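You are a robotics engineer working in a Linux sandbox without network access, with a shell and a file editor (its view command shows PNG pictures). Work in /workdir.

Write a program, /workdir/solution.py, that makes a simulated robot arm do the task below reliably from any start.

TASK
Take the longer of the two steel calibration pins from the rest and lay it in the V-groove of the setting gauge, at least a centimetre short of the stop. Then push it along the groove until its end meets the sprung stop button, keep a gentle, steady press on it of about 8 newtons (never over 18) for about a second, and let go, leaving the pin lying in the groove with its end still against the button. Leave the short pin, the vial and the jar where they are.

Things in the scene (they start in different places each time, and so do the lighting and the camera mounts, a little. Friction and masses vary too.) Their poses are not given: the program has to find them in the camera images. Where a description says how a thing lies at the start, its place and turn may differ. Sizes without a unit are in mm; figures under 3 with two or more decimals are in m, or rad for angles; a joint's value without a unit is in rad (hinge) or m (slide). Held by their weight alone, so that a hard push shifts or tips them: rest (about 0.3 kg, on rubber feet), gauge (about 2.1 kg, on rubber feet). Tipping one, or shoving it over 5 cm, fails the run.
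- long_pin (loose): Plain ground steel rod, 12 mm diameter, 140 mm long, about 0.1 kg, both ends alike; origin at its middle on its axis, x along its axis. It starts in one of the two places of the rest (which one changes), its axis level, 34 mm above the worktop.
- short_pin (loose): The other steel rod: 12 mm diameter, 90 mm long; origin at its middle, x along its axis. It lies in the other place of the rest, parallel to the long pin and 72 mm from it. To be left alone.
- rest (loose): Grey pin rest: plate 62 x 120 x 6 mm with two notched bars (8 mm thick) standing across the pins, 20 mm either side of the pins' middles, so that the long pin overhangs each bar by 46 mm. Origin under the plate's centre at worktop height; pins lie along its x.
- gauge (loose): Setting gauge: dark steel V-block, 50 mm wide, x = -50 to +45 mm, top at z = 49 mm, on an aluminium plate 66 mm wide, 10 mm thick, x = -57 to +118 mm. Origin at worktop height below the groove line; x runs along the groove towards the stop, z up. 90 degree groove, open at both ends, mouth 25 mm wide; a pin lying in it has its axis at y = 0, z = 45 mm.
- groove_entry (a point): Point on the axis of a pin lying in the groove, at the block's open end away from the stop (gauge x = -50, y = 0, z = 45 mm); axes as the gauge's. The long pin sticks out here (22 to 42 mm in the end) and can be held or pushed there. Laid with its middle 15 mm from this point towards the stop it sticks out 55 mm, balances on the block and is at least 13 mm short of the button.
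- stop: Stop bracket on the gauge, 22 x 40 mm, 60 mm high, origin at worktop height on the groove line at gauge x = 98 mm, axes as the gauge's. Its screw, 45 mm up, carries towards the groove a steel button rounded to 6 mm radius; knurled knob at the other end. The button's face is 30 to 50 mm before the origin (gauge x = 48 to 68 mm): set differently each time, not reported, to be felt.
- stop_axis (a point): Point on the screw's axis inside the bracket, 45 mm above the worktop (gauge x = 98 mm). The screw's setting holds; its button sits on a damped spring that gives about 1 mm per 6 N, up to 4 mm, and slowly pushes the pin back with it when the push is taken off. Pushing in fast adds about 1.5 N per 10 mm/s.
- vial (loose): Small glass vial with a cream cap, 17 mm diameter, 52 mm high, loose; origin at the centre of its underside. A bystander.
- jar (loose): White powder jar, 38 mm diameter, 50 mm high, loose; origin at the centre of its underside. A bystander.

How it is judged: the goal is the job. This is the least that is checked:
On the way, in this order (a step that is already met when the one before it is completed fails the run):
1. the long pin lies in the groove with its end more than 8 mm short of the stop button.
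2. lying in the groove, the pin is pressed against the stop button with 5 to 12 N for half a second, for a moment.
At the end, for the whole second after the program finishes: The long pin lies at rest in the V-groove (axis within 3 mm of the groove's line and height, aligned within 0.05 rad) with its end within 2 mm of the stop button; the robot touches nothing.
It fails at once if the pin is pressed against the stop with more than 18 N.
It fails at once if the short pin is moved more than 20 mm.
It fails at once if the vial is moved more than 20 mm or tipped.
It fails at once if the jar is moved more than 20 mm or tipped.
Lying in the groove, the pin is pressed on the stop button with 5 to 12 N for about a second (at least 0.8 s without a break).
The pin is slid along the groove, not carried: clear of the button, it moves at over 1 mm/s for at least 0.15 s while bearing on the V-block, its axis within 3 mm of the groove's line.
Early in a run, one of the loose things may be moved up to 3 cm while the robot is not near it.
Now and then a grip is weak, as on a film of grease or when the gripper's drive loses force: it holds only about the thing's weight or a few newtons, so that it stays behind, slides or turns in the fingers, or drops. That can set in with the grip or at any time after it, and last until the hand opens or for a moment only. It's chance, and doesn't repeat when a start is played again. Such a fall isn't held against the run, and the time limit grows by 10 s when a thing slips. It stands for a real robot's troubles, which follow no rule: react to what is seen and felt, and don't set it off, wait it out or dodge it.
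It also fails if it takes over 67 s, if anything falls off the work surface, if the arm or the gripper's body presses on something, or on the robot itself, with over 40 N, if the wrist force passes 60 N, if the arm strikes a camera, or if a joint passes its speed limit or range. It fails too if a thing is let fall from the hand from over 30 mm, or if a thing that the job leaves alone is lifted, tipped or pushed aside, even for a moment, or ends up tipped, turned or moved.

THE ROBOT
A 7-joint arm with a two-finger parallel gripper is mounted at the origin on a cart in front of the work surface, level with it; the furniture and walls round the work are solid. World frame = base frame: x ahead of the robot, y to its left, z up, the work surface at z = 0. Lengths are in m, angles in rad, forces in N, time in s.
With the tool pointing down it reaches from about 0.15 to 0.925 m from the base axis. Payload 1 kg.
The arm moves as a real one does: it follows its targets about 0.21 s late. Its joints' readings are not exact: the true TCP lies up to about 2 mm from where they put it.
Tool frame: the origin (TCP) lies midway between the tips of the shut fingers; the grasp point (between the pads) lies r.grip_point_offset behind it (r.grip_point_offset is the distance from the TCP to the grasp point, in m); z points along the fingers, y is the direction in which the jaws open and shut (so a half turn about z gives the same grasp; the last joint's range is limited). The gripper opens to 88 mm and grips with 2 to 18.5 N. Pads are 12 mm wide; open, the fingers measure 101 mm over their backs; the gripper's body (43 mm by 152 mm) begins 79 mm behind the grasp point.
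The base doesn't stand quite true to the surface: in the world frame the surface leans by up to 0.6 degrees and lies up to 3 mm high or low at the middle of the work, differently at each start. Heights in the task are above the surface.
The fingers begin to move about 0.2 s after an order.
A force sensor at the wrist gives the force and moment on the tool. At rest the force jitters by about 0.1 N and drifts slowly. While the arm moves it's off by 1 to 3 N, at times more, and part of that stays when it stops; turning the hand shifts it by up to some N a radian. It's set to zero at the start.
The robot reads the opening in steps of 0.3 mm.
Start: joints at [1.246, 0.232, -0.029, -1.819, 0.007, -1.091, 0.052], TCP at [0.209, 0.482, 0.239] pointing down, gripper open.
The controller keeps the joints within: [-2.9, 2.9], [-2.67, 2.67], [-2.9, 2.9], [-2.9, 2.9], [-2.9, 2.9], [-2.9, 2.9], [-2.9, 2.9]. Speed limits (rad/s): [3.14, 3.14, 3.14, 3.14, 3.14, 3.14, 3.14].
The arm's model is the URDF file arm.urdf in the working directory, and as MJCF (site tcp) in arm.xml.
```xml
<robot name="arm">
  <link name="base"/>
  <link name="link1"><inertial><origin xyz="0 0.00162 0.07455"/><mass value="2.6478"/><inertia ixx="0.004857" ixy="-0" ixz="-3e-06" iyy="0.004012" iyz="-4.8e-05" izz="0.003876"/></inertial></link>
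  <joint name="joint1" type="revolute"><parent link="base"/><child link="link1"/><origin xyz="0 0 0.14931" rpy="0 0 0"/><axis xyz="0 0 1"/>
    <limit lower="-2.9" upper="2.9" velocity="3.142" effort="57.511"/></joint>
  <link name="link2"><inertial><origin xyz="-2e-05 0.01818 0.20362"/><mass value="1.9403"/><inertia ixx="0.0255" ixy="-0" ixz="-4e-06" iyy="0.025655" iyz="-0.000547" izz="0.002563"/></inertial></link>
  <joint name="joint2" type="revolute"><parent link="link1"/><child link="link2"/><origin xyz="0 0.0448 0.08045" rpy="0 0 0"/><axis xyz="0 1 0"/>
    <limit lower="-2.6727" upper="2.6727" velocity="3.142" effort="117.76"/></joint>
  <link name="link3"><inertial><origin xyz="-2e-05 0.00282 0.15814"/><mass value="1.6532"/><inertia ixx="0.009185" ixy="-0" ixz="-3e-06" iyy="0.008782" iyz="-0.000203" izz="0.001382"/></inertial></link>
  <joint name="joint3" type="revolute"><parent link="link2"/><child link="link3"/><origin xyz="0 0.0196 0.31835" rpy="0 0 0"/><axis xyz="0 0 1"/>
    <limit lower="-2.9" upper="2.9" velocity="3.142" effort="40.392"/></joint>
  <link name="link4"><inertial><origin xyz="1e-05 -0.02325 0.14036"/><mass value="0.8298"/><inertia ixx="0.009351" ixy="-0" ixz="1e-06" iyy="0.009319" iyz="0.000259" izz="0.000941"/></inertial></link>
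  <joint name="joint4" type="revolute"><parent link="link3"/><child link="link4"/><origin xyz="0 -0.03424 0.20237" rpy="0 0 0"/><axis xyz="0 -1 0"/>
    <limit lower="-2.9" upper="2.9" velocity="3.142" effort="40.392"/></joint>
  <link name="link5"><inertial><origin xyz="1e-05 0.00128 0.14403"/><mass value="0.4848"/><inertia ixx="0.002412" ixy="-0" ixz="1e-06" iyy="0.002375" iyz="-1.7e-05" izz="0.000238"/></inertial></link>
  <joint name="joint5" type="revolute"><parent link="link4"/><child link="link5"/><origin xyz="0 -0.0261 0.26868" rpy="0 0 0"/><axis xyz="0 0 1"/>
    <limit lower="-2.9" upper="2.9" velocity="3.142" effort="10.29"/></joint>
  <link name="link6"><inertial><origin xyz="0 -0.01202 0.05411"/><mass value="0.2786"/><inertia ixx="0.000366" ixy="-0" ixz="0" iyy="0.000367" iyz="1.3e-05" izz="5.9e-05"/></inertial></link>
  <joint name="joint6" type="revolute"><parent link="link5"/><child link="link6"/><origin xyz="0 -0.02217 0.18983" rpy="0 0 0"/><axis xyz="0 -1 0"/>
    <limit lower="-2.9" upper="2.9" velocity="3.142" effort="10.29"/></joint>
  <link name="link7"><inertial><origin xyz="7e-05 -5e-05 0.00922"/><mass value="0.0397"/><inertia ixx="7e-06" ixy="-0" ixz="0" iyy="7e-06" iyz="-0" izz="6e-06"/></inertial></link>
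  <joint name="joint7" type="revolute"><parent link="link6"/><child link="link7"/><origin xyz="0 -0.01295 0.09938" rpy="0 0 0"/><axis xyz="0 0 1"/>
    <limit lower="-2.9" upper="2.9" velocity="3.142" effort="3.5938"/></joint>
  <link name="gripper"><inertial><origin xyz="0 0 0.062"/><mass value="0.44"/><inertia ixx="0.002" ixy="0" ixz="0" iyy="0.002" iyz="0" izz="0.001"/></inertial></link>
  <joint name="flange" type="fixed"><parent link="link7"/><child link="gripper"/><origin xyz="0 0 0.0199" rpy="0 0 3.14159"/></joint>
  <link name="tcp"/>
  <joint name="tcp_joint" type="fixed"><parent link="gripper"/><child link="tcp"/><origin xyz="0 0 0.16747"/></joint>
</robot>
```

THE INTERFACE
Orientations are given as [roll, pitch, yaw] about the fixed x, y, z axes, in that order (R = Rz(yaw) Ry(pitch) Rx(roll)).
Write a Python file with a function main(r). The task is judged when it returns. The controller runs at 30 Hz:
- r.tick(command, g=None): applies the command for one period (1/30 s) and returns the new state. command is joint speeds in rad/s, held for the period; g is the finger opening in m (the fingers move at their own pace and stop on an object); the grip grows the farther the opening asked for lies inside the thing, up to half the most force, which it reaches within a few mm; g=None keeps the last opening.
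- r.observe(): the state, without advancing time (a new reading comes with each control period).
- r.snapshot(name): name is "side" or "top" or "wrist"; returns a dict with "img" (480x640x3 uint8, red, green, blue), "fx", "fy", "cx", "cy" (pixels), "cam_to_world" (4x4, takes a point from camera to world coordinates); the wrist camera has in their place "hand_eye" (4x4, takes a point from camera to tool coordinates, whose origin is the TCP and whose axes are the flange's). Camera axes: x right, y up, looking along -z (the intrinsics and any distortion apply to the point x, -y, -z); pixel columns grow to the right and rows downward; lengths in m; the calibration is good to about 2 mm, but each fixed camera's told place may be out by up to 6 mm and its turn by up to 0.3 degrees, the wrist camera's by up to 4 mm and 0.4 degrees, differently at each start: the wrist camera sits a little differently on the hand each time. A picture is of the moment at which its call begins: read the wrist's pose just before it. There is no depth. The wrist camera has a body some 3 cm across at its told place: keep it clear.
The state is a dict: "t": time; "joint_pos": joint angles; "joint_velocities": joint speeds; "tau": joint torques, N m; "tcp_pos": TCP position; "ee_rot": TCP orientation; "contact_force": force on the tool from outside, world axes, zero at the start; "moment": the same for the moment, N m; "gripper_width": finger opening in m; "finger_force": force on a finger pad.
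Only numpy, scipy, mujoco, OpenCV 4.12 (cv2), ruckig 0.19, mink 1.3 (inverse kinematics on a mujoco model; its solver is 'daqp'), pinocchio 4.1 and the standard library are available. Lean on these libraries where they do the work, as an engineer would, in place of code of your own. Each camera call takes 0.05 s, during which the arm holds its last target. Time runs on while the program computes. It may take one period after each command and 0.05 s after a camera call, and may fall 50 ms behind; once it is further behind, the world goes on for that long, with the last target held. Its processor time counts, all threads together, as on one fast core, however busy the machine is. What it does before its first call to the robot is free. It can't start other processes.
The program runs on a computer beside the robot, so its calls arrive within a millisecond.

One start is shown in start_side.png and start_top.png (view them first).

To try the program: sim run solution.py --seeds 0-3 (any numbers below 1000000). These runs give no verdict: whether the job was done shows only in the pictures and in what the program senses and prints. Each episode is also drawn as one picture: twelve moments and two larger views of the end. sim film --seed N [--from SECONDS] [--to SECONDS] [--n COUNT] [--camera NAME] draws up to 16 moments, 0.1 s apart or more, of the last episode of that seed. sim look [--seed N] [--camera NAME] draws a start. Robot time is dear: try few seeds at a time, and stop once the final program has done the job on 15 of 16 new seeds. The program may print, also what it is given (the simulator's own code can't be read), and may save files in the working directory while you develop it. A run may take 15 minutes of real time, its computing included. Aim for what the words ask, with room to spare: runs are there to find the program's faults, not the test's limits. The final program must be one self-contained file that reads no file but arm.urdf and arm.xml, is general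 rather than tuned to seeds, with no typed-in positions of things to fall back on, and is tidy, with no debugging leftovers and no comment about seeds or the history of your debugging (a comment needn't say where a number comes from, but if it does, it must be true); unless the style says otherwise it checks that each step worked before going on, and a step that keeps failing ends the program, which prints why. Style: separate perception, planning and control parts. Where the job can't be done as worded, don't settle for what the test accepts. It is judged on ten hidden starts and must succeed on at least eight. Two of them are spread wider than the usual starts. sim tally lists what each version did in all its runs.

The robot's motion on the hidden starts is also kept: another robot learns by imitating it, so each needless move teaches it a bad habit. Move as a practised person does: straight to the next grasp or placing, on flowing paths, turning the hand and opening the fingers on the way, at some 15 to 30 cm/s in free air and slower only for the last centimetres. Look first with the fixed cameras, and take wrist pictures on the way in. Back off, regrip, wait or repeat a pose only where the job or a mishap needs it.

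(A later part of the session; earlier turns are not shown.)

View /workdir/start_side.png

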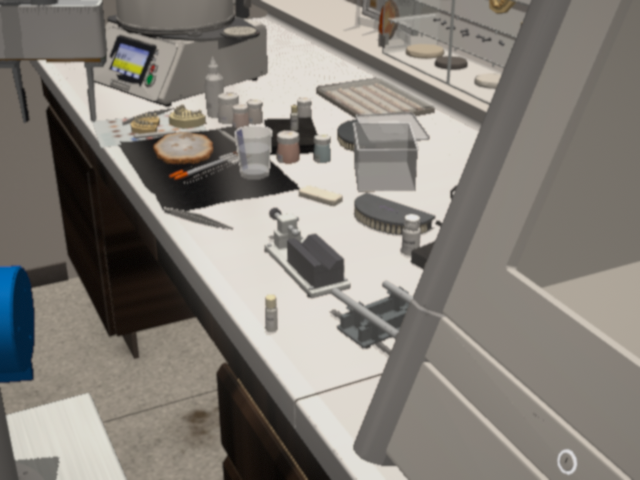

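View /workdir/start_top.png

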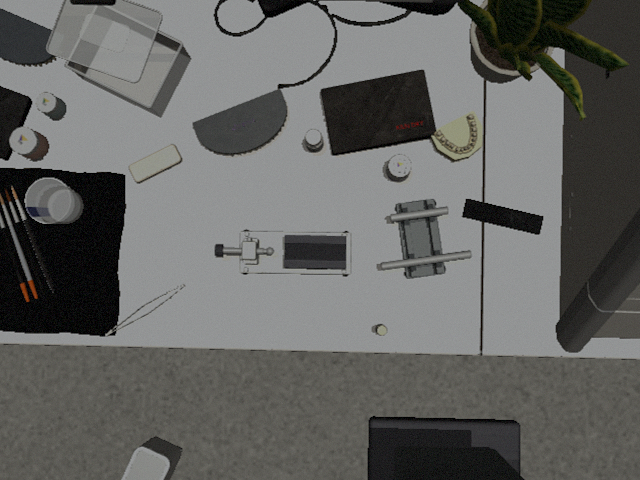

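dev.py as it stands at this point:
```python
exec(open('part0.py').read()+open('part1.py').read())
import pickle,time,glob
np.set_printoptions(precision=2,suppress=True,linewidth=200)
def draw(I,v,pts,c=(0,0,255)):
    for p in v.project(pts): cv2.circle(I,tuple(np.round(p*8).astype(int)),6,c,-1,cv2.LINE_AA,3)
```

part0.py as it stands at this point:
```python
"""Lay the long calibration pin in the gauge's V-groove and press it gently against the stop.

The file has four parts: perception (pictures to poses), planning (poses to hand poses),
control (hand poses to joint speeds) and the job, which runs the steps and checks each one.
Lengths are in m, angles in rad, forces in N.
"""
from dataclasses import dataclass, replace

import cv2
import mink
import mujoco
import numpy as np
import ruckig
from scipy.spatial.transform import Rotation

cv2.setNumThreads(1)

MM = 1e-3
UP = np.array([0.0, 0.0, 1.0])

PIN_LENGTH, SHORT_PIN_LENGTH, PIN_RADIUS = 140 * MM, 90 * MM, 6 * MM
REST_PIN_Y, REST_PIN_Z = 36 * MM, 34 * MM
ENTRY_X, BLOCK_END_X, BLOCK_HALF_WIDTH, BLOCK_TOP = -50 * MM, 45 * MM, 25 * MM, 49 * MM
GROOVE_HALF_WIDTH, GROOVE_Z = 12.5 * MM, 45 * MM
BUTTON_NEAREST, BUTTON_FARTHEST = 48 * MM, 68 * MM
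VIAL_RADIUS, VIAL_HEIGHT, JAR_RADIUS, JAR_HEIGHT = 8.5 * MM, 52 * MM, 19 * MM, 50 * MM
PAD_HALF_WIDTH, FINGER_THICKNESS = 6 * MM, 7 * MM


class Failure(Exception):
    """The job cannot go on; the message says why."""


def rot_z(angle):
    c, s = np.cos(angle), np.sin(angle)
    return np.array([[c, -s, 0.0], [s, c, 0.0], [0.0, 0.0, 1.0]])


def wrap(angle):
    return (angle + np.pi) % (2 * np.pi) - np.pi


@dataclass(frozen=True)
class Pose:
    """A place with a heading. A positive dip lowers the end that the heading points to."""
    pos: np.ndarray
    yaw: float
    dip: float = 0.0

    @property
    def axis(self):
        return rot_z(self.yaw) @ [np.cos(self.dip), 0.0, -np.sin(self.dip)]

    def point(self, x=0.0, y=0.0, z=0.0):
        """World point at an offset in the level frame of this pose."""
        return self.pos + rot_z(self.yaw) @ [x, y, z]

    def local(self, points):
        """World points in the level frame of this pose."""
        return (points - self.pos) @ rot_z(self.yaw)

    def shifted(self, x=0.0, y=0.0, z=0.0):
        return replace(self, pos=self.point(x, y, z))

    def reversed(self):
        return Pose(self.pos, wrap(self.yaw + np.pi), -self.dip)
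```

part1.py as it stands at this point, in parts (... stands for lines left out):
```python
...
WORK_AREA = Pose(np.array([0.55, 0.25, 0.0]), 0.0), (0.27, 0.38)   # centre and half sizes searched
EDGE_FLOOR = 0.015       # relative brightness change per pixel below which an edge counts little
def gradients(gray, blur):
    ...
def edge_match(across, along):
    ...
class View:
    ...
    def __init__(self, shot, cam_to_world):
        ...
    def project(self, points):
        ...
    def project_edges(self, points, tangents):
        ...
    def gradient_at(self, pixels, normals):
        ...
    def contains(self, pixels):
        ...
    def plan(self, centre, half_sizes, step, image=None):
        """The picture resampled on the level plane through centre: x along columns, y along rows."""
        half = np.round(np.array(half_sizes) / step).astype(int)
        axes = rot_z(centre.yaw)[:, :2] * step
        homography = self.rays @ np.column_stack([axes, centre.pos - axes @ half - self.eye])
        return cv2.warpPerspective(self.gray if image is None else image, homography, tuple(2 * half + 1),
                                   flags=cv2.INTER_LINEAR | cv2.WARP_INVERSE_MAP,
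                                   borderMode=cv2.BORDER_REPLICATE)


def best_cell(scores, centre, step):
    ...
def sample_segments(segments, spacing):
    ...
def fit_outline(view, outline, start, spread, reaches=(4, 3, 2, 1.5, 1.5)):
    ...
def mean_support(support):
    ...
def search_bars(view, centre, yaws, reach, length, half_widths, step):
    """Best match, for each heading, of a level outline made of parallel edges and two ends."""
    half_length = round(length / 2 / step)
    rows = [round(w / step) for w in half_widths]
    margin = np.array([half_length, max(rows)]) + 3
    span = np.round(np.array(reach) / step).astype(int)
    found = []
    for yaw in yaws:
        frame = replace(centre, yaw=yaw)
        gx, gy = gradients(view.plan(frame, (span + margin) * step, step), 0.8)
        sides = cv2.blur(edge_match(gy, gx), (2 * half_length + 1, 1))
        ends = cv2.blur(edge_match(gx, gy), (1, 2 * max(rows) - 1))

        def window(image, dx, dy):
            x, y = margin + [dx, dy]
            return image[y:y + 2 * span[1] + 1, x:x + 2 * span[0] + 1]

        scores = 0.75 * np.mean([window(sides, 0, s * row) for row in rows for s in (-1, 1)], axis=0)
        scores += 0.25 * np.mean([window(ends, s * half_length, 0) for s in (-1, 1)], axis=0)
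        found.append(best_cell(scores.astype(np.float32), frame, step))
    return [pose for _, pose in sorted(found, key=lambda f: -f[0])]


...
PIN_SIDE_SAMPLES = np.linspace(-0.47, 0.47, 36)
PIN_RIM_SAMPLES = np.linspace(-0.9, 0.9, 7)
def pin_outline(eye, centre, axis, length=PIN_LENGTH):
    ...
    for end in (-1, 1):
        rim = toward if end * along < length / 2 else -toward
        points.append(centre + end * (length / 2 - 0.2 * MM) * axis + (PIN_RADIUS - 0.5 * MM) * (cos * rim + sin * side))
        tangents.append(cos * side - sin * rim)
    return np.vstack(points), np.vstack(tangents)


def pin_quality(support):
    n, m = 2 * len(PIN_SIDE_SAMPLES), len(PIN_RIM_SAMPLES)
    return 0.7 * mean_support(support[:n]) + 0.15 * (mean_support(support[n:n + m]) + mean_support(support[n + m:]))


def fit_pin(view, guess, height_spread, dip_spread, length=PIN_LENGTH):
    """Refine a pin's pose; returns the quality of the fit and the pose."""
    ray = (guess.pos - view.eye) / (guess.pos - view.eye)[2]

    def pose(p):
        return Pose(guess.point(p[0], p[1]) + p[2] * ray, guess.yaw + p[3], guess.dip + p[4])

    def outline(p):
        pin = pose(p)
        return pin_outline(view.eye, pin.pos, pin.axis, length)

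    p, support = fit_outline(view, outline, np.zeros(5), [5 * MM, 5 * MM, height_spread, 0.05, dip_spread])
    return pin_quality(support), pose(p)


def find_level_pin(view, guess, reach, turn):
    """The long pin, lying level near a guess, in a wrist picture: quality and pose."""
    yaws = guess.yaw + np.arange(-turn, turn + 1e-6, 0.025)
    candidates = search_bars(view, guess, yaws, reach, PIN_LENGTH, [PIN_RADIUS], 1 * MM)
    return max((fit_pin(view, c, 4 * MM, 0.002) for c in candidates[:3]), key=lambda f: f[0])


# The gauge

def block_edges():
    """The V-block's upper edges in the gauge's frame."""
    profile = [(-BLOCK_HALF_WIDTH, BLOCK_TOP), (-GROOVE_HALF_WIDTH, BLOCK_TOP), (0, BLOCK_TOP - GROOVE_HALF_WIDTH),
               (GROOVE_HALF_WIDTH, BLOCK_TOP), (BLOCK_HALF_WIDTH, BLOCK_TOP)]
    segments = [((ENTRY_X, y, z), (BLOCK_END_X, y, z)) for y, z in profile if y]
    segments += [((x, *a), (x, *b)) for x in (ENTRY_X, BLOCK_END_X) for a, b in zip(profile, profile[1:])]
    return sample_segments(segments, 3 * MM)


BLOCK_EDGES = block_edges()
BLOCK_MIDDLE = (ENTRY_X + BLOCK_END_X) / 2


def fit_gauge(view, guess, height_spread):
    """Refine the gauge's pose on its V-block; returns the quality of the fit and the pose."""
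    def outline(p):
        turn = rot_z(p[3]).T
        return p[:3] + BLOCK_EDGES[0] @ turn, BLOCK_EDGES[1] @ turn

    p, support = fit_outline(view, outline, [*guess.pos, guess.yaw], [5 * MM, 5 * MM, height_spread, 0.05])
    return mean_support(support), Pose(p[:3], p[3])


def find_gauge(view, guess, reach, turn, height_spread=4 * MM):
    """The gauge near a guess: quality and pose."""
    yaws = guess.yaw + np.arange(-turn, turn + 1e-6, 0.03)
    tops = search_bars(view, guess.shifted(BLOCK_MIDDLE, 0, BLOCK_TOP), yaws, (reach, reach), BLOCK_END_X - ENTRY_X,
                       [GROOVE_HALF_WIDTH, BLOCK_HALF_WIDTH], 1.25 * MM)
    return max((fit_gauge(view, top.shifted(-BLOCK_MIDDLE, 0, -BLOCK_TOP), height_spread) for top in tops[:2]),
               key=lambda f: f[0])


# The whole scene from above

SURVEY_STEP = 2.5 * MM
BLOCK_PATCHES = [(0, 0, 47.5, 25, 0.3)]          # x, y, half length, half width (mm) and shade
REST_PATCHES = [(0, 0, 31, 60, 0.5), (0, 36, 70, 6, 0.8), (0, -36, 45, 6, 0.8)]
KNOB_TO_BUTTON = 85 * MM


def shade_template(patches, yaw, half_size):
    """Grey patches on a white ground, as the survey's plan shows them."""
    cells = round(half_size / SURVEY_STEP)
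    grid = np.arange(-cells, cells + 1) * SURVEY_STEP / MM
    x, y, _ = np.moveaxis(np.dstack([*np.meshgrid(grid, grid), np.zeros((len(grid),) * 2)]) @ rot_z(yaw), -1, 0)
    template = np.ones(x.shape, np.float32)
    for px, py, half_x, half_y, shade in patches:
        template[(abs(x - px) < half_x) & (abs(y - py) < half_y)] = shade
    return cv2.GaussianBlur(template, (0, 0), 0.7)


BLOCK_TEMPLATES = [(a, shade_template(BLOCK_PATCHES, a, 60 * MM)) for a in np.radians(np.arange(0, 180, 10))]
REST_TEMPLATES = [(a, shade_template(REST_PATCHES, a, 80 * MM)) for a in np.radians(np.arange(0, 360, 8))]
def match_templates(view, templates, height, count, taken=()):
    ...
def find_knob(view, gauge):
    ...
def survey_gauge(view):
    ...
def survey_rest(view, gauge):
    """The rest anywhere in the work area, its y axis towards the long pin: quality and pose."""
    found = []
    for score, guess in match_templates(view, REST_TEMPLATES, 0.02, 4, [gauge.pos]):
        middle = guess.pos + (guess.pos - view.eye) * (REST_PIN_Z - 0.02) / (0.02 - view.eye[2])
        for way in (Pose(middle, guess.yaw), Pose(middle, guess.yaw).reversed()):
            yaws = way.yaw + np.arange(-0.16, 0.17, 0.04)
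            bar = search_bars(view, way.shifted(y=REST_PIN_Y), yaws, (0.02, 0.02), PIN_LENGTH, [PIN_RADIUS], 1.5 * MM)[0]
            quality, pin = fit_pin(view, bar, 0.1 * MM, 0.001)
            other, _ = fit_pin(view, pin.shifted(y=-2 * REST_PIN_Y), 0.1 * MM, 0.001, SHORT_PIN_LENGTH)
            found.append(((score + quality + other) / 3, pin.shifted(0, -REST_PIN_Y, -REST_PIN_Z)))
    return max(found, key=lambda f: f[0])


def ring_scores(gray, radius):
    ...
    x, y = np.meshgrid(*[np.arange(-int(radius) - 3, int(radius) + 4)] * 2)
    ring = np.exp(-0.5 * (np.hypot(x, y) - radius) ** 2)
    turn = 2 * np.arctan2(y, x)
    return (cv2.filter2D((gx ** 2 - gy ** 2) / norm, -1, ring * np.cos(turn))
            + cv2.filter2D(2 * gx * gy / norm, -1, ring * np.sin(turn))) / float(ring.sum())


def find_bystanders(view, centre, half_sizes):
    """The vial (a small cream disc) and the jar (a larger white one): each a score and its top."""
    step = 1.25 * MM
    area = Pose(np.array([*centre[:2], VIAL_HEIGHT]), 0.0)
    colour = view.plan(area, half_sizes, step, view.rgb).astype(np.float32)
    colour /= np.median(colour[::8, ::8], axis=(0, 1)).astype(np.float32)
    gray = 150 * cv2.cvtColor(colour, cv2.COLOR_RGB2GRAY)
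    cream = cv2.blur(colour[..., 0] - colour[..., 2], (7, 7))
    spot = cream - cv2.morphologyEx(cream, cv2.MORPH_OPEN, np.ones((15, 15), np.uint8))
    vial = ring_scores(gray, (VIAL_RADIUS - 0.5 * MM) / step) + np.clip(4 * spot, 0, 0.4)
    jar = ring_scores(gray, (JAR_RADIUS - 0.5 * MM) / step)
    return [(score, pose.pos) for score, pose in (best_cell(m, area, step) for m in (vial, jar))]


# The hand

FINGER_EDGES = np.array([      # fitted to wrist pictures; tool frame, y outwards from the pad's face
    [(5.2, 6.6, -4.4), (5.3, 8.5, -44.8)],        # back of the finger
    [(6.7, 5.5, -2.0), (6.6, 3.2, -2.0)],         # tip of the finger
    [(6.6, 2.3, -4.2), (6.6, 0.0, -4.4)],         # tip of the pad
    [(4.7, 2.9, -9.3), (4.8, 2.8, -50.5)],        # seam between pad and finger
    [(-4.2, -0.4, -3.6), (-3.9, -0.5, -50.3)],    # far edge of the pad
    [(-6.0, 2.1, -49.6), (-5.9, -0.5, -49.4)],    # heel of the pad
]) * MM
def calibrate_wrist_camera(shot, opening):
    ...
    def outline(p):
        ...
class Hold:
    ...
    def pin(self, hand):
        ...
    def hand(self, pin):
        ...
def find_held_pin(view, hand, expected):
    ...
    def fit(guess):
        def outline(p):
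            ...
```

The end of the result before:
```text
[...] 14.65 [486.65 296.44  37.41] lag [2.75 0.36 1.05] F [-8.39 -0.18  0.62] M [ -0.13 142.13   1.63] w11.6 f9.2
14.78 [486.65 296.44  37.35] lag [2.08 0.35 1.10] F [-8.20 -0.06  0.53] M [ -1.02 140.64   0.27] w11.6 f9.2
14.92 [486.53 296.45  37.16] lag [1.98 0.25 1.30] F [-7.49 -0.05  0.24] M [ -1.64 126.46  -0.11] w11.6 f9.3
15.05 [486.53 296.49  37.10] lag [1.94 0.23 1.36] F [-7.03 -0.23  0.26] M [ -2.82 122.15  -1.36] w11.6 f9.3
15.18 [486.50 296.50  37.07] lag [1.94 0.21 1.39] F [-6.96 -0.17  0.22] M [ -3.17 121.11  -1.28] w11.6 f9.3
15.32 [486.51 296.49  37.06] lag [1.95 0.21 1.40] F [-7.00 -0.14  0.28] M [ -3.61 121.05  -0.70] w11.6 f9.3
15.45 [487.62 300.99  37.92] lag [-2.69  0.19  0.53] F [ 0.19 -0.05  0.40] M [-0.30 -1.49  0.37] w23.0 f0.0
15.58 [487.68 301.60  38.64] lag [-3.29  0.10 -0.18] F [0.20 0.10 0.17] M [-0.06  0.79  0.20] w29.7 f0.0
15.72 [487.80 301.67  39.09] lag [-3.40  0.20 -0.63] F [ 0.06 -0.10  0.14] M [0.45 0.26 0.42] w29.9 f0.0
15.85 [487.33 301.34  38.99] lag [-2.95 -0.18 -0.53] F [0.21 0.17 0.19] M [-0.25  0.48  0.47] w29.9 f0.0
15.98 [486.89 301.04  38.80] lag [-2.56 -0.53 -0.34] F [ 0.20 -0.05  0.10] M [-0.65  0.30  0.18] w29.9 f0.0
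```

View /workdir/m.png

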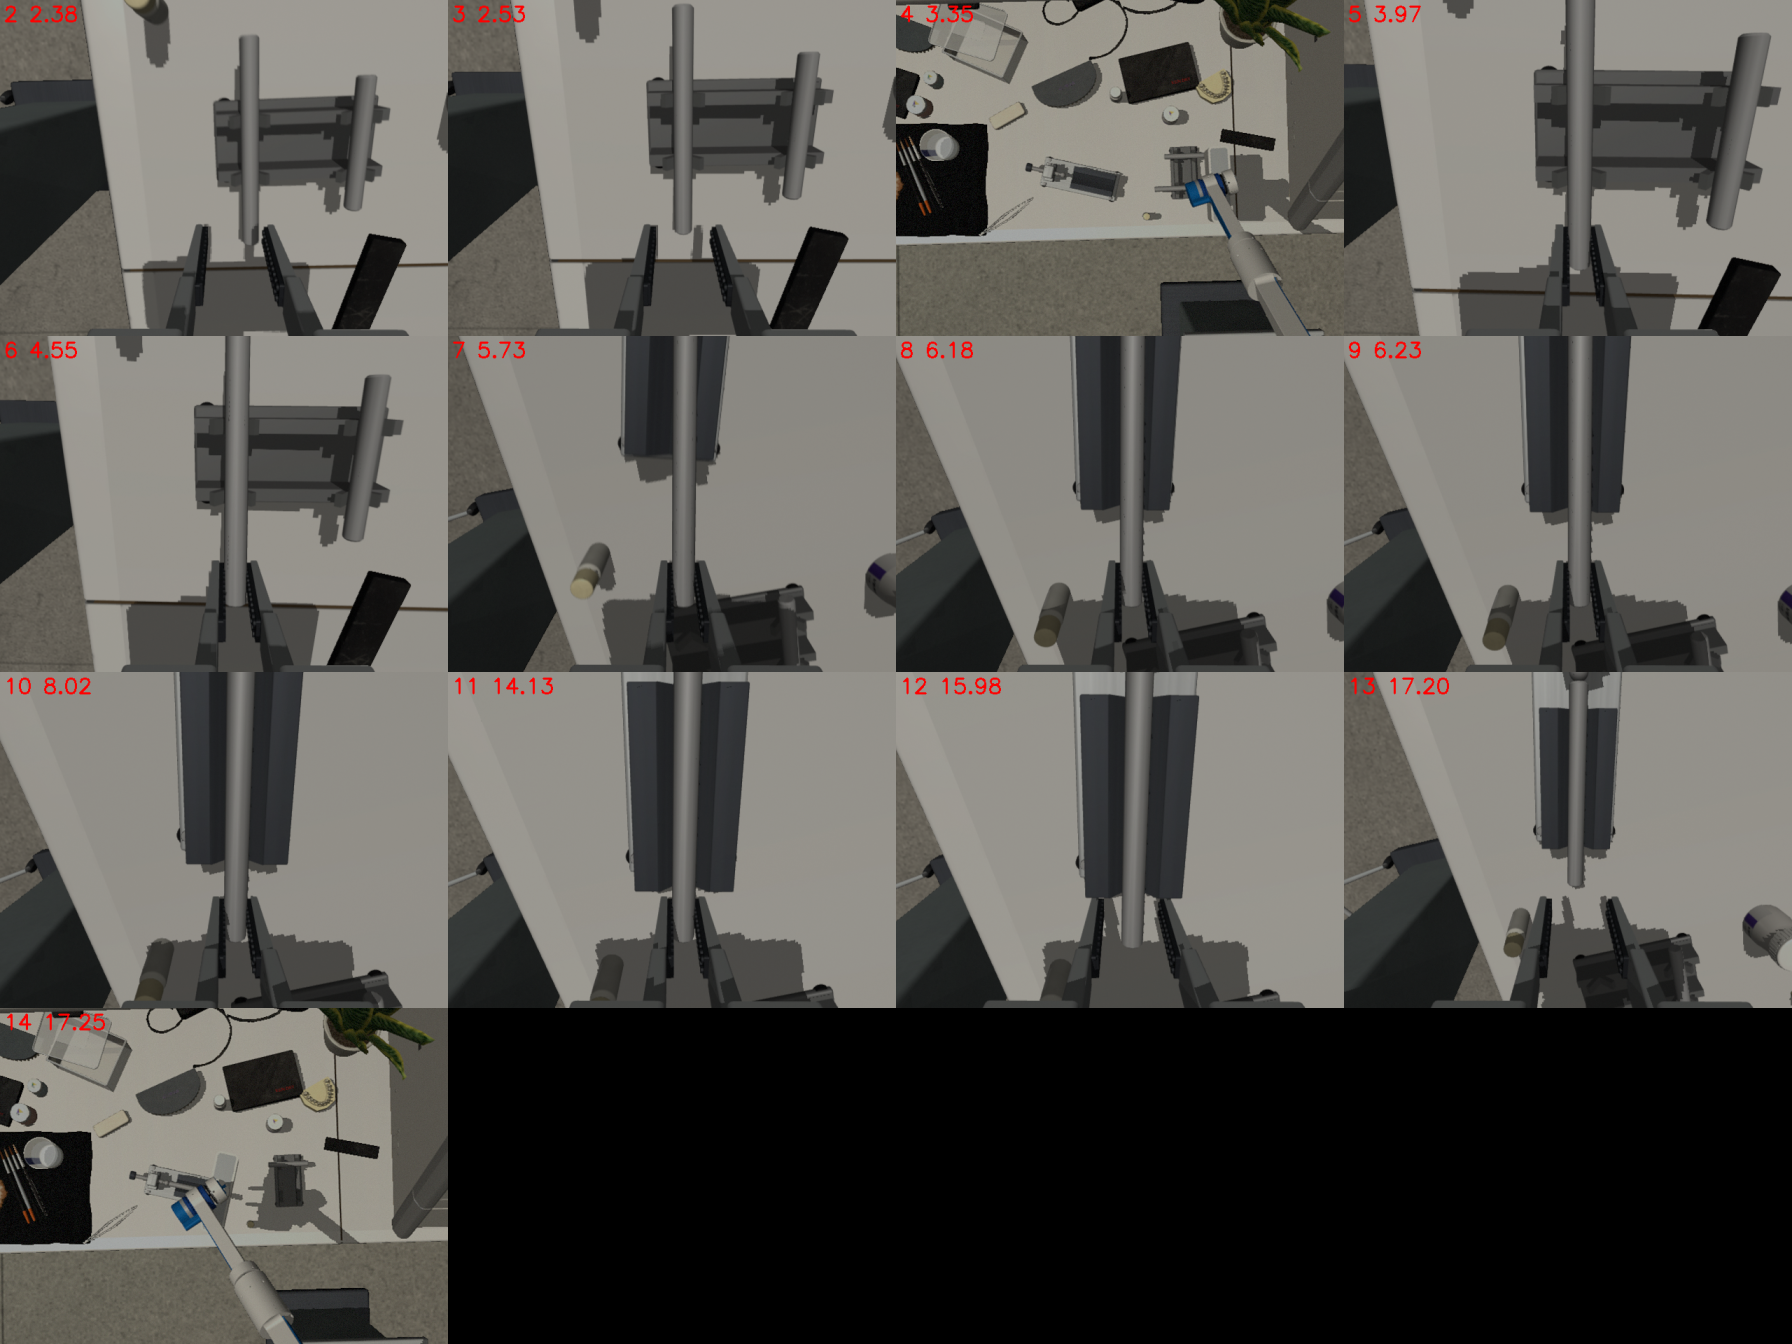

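```bash
cd /workdir; cat > t.py <<'E'
from dev import *
S,L=pickle.load(open('runs/000_940.pkl','rb'))
a=cv2.resize(S[9]['img'][330:480,60:330,::-1],None,fx=4,fy=4,interpolation=cv2.INTER_CUBIC)
S,L=pickle.load(open('d/p_5006.pkl','rb'));s=[x for x in S if x['tag']=='side'][0]
b=cv2.resize(S[2]['img'][300:450,240:510,::-1],None,fx=4,fy=4,interpolation=cv2.INTER_CUBIC)
# overlay candidate bar heights
he=calibrate_wrist_camera(S[0],S[0]['w'])[1];s=[x for x in S if x['tag']=='p30'][0];v=View(s,s['tool']@he)
q,p=find_level_pin(v,Pose(np.array([.47,.159,.034]),2.1),(.01,.01),.05);print(q,p)
v=View(S[2],S[2]['tool']@he)
for x in(-.024,.024):
 for y in (.012,-.012,-.06,-.084):
  for z,c in((-.034,(255,0,0)),(0,(0,255,0)),(.006,(0,0,255))):
    cv2.circle(b,tuple(((v.project(p.point(x,y,z))-[240,300]+.5)*4).astype(int)),3,c,-1)
cv2.imwrite('m.png',cv2.convertScaleAbs(np.vstack([a,b]),alpha=2))
D=pickle.load(open('d/p0.pkl','rb'))['top']
from scipy.ndimage import maximum_filter
o=[]
for i in range(160):
    v=View(dict(D,img=cv2.imread(f'looks/t{i}.png')[...,::-1].copy()),D['cam_to_world'])
    qg,g=survey_gauge(v);qr,r=survey_rest(v,g);o.append((v.rgb,g.pos,g.yaw,r.pos,r.yaw))
pickle.dump(o,open('d/surv.pkl','wb'))
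E
python3 t.py
```

View /workdir/m.png

```text
0.787087224276267 Pose(pos=array([0.47, 0.16, 0.04]), yaw=np.float64(2.102833453159292), dip=np.float64(-3.4288391010108102e-06))
```

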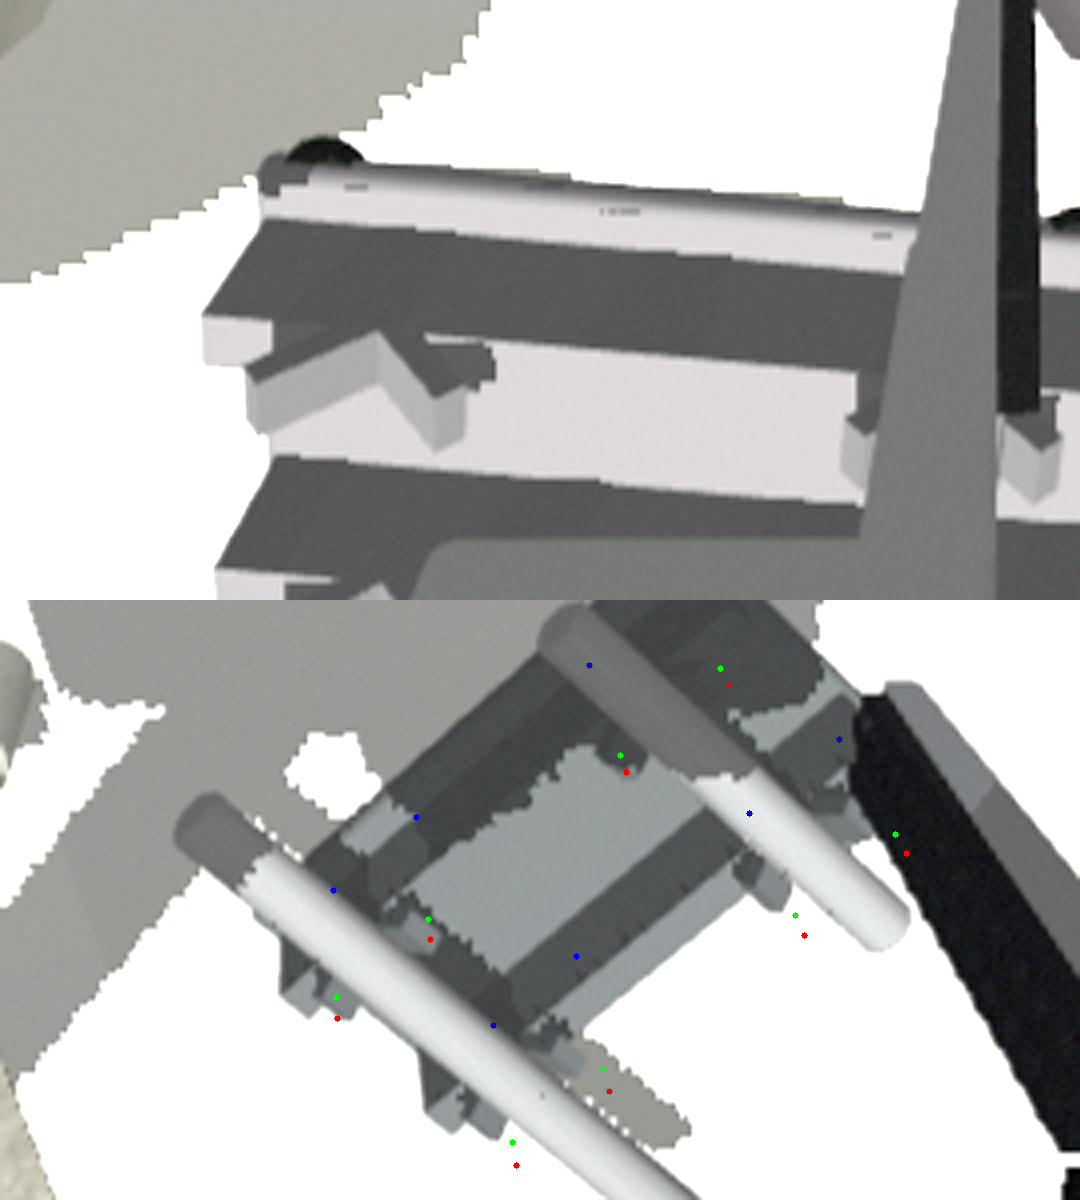

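```bash
cd /workdir; python3 - <<'E'
s=open('part0.py').read()
i=s.index('@dataclass(frozen=True)')
s=s[:i]+'''@dataclass(frozen=True)
class Pose:
    """A place with a heading. A positive dip lowers the end that the heading points to."""
    pos: np.ndarray
    yaw: float
    dip: float = 0.0

    @property
    def frame(self):
        c, s = np.cos(self.dip), np.sin(self.dip)
        return rot_z(self.yaw) @ [[c, 0.0, s], [0.0, 1.0, 0.0], [-s, 0.0, c]]

    @property
    def axis(self):
        return self.frame[:, 0]

    def point(self, x=0.0, y=0.0, z=0.0):
        return self.pos + self.frame @ [x, y, z]

    def world(self, points):
        return self.pos + points @ self.frame.T

    def local(self, points):
        return (points - self.pos) @ self.frame

    def shifted(self, x=0.0, y=0.0, z=0.0):
        """Moved along its own axes."""
        return replace(self, pos=self.point(x, y, z))

    def moved(self, offset):
        """Moved along the world's axes."""
        return replace(self, pos=self.pos + offset)

    def at_height(self, z):
        return self.moved((z - self.pos[2]) * UP)

    def reversed(self):
        return Pose(self.pos, wrap(self.yaw + np.pi), -self.dip)

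    def facing(self, yaw):
        """This pose or its reverse, whichever heads nearer to yaw."""
        return self if np.cos(self.yaw - yaw) >= 0 else self.reversed()


@dataclass(frozen=True)
class Hold:
    """How the pin sits in the hand."""
    reach: float         # from the pads to the pin's middle, along the pin
    depth: float         # from the fingertips up to the pin's axis
    dip: float = 0.0     # how far the pin has turned down between the pads

    def pin(self, hand):
        return Pose(hand.point(z=self.depth), hand.yaw, hand.dip + self.dip).shifted(self.reach)

    def hand(self, pin):
        return Pose(pin.point(-self.reach), pin.yaw, pin.dip - self.dip).shifted(z=-self.depth)


'''
s=s.replace('''def rot_z''','''class Mishap(Exception):
    """A step went wrong in a way that finding the pin again and starting over can mend."""


def rot_z''',1)
s=s.replace('''@dataclass(frozen=True)
class Pose''','''def level_distance(a, b):
    return float(np.hypot(*(a - b)[:2]))


@dataclass(frozen=True)
class Pose''',1)
open('part0.py','w').write(s)

s=open('part1.py').read()
s=s.replace("axes = rot_z(centre.yaw)[:, :2] * step","axes = centre.frame[:, :2] * step").replace("on the level plane through centre","on the x-y plane of a pose")
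s=s.replace('''    """Best match, for each heading, of a level outline made of parallel edges and two ends."""''','''    """Best match, for each heading, of an outline of parallel edges and two ends; best first."""''')
s=s.replace("    return [pose for _, pose in sorted(found, key=lambda f: -f[0])]","    return sorted(found, key=lambda f: -f[0])")
s=s.replace("for top in tops[:2])","for _, top in tops[:2])").replace("[PIN_RADIUS], 1.5 * MM)[0]\n","[PIN_RADIUS], 1.5 * MM)[0][1]\n")
a=s.index('def pin_quality');b=s.index('# The gauge')
s=s[:a]+'''def pin_quality(support):
    """The sides count most, then the two ends, or the one end that is in the picture."""
    sides, *ends = np.split(support, [2 * len(PIN_SIDE_SAMPLES), -len(PIN_RIM_SAMPLES)])
    ends = [mean_support(end) for end in ends if not np.isnan(end).any()] or [0.0]
    return 0.7 * mean_support(sides) + 0.3 * float(np.mean(ends))


def best_slide(view, pin, limit):
    """How far along its axis a pin has to slide for its ends to meet edges in the picture."""
    points, tangents = pin_outline(view.eye, pin.pos, pin.axis)
    slides = np.arange(-limit, limit, 0.4 * MM)
    pixels, normals = view.project_edges(points + slides[:, None, None] * pin.axis, tangents)
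    support = np.where(view.contains(pixels), edge_match(*view.gradient_at(pixels, normals)), 0.3)
    n = 2 * len(PIN_SIDE_SAMPLES)
    return slides[(support[:, :n].mean(axis=1) + support[:, n:].mean(axis=1) - 2 * np.abs(slides)).argmax()]


def fit_pin(view, guess, height_spread, dip_spread, length=PIN_LENGTH):
    """Refine a pin's pose; returns the quality of the fit and the pose."""
    ray = (guess.pos - view.eye) / (guess.pos - view.eye)[2]

    def pose(p):
        return Pose(guess.point(p[0], p[1]) + p[2] * ray, guess.yaw + p[3], guess.dip + p[4])

    def outline(p):
        pin = pose(p)
        return pin_outline(view.eye, pin.pos, pin.axis, length)

    p, support = fit_outline(view, outline, np.zeros(5), [5 * MM, 5 * MM, height_spread, 0.05, dip_spread])
    return pin_quality(support), pose(p)


def find_pin(view, guess, reach, turn, dip_spread=0.002):
    """The long pin near a guess in a wrist picture: quality and pose."""
    yaws = guess.yaw + np.arange(-turn, turn + 1e-6, 0.025)
    bars = search_bars(view, guess, yaws, (reach, reach), PIN_LENGTH, [PIN_RADIUS], 1 * MM)
    fits = [fit_pin(view, bar, 4 * MM, dip_spread) for _, bar in bars[:2]]
    pin = max(fits, key=lambda f: f[0])[1]
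    fits.append(fit_pin(view, pin.shifted(best_slide(view, pin, 15 * MM)), 4 * MM, dip_spread))
    return max(fits, key=lambda f: f[0])


def find_lost_pin(view, centre, reach):
    """The long pin, lying or leaning anywhere round a point of the worktop: quality and pose."""
    fits = [(0.0, None)]
    for height in (PIN_RADIUS, 22 * MM, 42 * MM):
        bars = search_bars(view, Pose(centre + height * UP, 0.0), np.arange(0, np.pi, 0.04), (reach, reach),
                           PIN_LENGTH, [PIN_RADIUS], 1.5 * MM)
        for _, bar in bars[:5]:
            for dip in (0.0, -0.25, 0.25) if height == 22 * MM else (0.0,):
                pin = fit_pin(view, replace(bar, dip=dip), 10 * MM, 0.1)[1]
                quality, pin = fit_pin(view, pin.shifted(best_slide(view, pin, 30 * MM)), 10 * MM, 0.1)
                low, high = sorted(pin.point(end * PIN_LENGTH / 2)[2] - centre[2] for end in (-1, 1))
                if -4 * MM < low and high < 85 * MM:
                    fits.append((quality, pin))
    return max(fits, key=lambda f: f[0])


def find_held_pin(view, hand, expected, dips):
    """The pin between the pads, tried at several dips: quality and hold."""
    def outline(p):
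        pin = Hold(*p[:3]).pin(replace(hand.shifted(y=p[3]), yaw=hand.yaw + p[4]))
        return pin_outline(view.eye, pin.pos, pin.axis)

    def fit(start):
        p, support = fit_outline(view, outline, start, [3 * MM, 1 * MM, 0.05, 0.5 * MM, 0.02])
        return pin_quality(support), p

    fits = []
    for dip in dips:
        guess = replace(expected, dip=dip)
        fits.append(fit([guess.reach + best_slide(view, guess.pin(hand), 25 * MM), guess.depth, dip, 0, 0]))
    quality, p = max(fits, key=lambda f: f[0])
    return quality, Hold(*p[:3])


'''+s[b:]
s=s[:s.index('@dataclass(frozen=True)\nclass Hold')]
a=s.index('def find_bystanders');b=s.index('# The hand')
s=s[:a]+'''def find_bystanders(view, area, half_sizes):
    """Round, light tops of the vial's and the jar's size: a list of (score, centre, radius)."""
    step = 1.25 * MM
    area = area.at_height(VIAL_HEIGHT)
    colour = view.plan(area, half_sizes, step, view.rgb).astype(np.float32)
    colour /= np.median(colour[::8, ::8], axis=(0, 1)).astype(np.float32)
    gray = cv2.cvtColor(colour, cv2.COLOR_RGB2GRAY)
    cream = cv2.blur(colour[..., 0] - colour[..., 2], (7, 7))
    cream = np.clip(4 * cv2.morphologyEx(cream, cv2.MORPH_TOPHAT, np.ones((15, 15), np.uint8)), 0, 0.4)
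    found = []
    for radius, bonus, least in ((JAR_RADIUS, 0.0, JAR_SCORE), (VIAL_RADIUS, cream, VIAL_SCORE)):
        cells = round(radius / step)
        inside = cv2.blur(gray, (cells + 1, cells + 1))
        shade = inside / cv2.dilate(inside, np.ones((3 * cells, 3 * cells), np.uint8))
        scores = ring_scores(150 * gray, (radius - 0.5 * MM) / step) + bonus - 2 * np.clip(0.85 - shade, 0, 1)
        while (best := best_cell(scores, area, step))[0] > least:
            if all(level_distance(best[1].pos, centre) > other for _, centre, other in found):
                found.append((best[0], best[1].pos, radius))
            cv2.circle(scores, cv2.minMaxLoc(scores)[3], 2 * cells, -1, -1)
    return found


'''+s[b:]
s=s.replace("KNOB_TO_BUTTON = 85 * MM","KNOB_TO_BUTTON = 85 * MM\nVIAL_SCORE, JAR_SCORE = 0.4, 0.3")
open('part1.py','w').write(s)
E
cat > t.py <<'E'
from dev import *
D=pickle.load(open('d/p0.pkl','rb'))['top'];out=[];sc=[]
for i,(img,gp,gy,rp,ry) in enumerate(pickle.load(open('d/surv.pkl','rb'))):
    v=View(dict(D,img=img),D['cam_to_world']);g=Pose(gp,gy);r=Pose(rp,ry)
    F=find_bystanders(v,Pose((g.point(-.05)+rp)/2,0),(.2,.2))
    F=[f for f in F if not (abs(g.local(f[1]))[1]<.033 and -.057<g.local(f[1])[0]<.17) and not (abs(r.local(f[1]))[:2]<[.04,.065]).all() and f[1][0]<.69]
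    V=sorted([f[0] for f in F if f[2]<.01])[::-1]+[0,0];J=sorted([f[0] for f in F if f[2]>.01])[::-1]+[0,0];sc.append(V[:2]+J[:2])
    I=cv2.convertScaleAbs(v.rgb[...,::-1],alpha=1.4)
    for s,p,rad in F:
        u=tuple(np.round(v.project(p)).astype(int));cv2.circle(I,u,2,(0,0,255) if rad<.01 else (255,0,0),-1);cv2.putText(I,'%.2f'%s,(u[0]+8,u[1]),0,.45,(0,0,255) if rad<.01 else (255,0,0))
    I=I[110:360,140:580].copy(); cv2.putText(I,'%d'%i,(5,20),0,.6,(0,0,255),2); out.append(I)
sc=np.array(sc);print(np.percentile(sc,[0,2,5,10,50,90,95,98,100],axis=0))
w=list(np.argsort(sc[:,0])[:8])+list(np.argsort(-sc[:,1])[:8])+list(np.argsort(-sc[:,3])[:4])+list(np.argsort(sc[:,2])[:4])
cv2.imwrite('m.png',np.vstack([np.hstack([out[j] for j in w[i:i+4]]) for i in range(0,24,4)]))
E
python3 t.py
```

View /workdir/m.png

```text
[[0.   0.   0.42 0.  ]
 [0.   0.   0.49 0.  ]
 [0.39 0.   0.5  0.  ]
 [0.55 0.   0.51 0.  ]
 [0.92 0.   0.56 0.32]
 [1.08 0.59 0.65 0.43]
 [1.1  0.63 0.68 0.45]
 [1.11 0.65 0.69 0.49]
 [1.13 0.71 0.72 0.54]]
```

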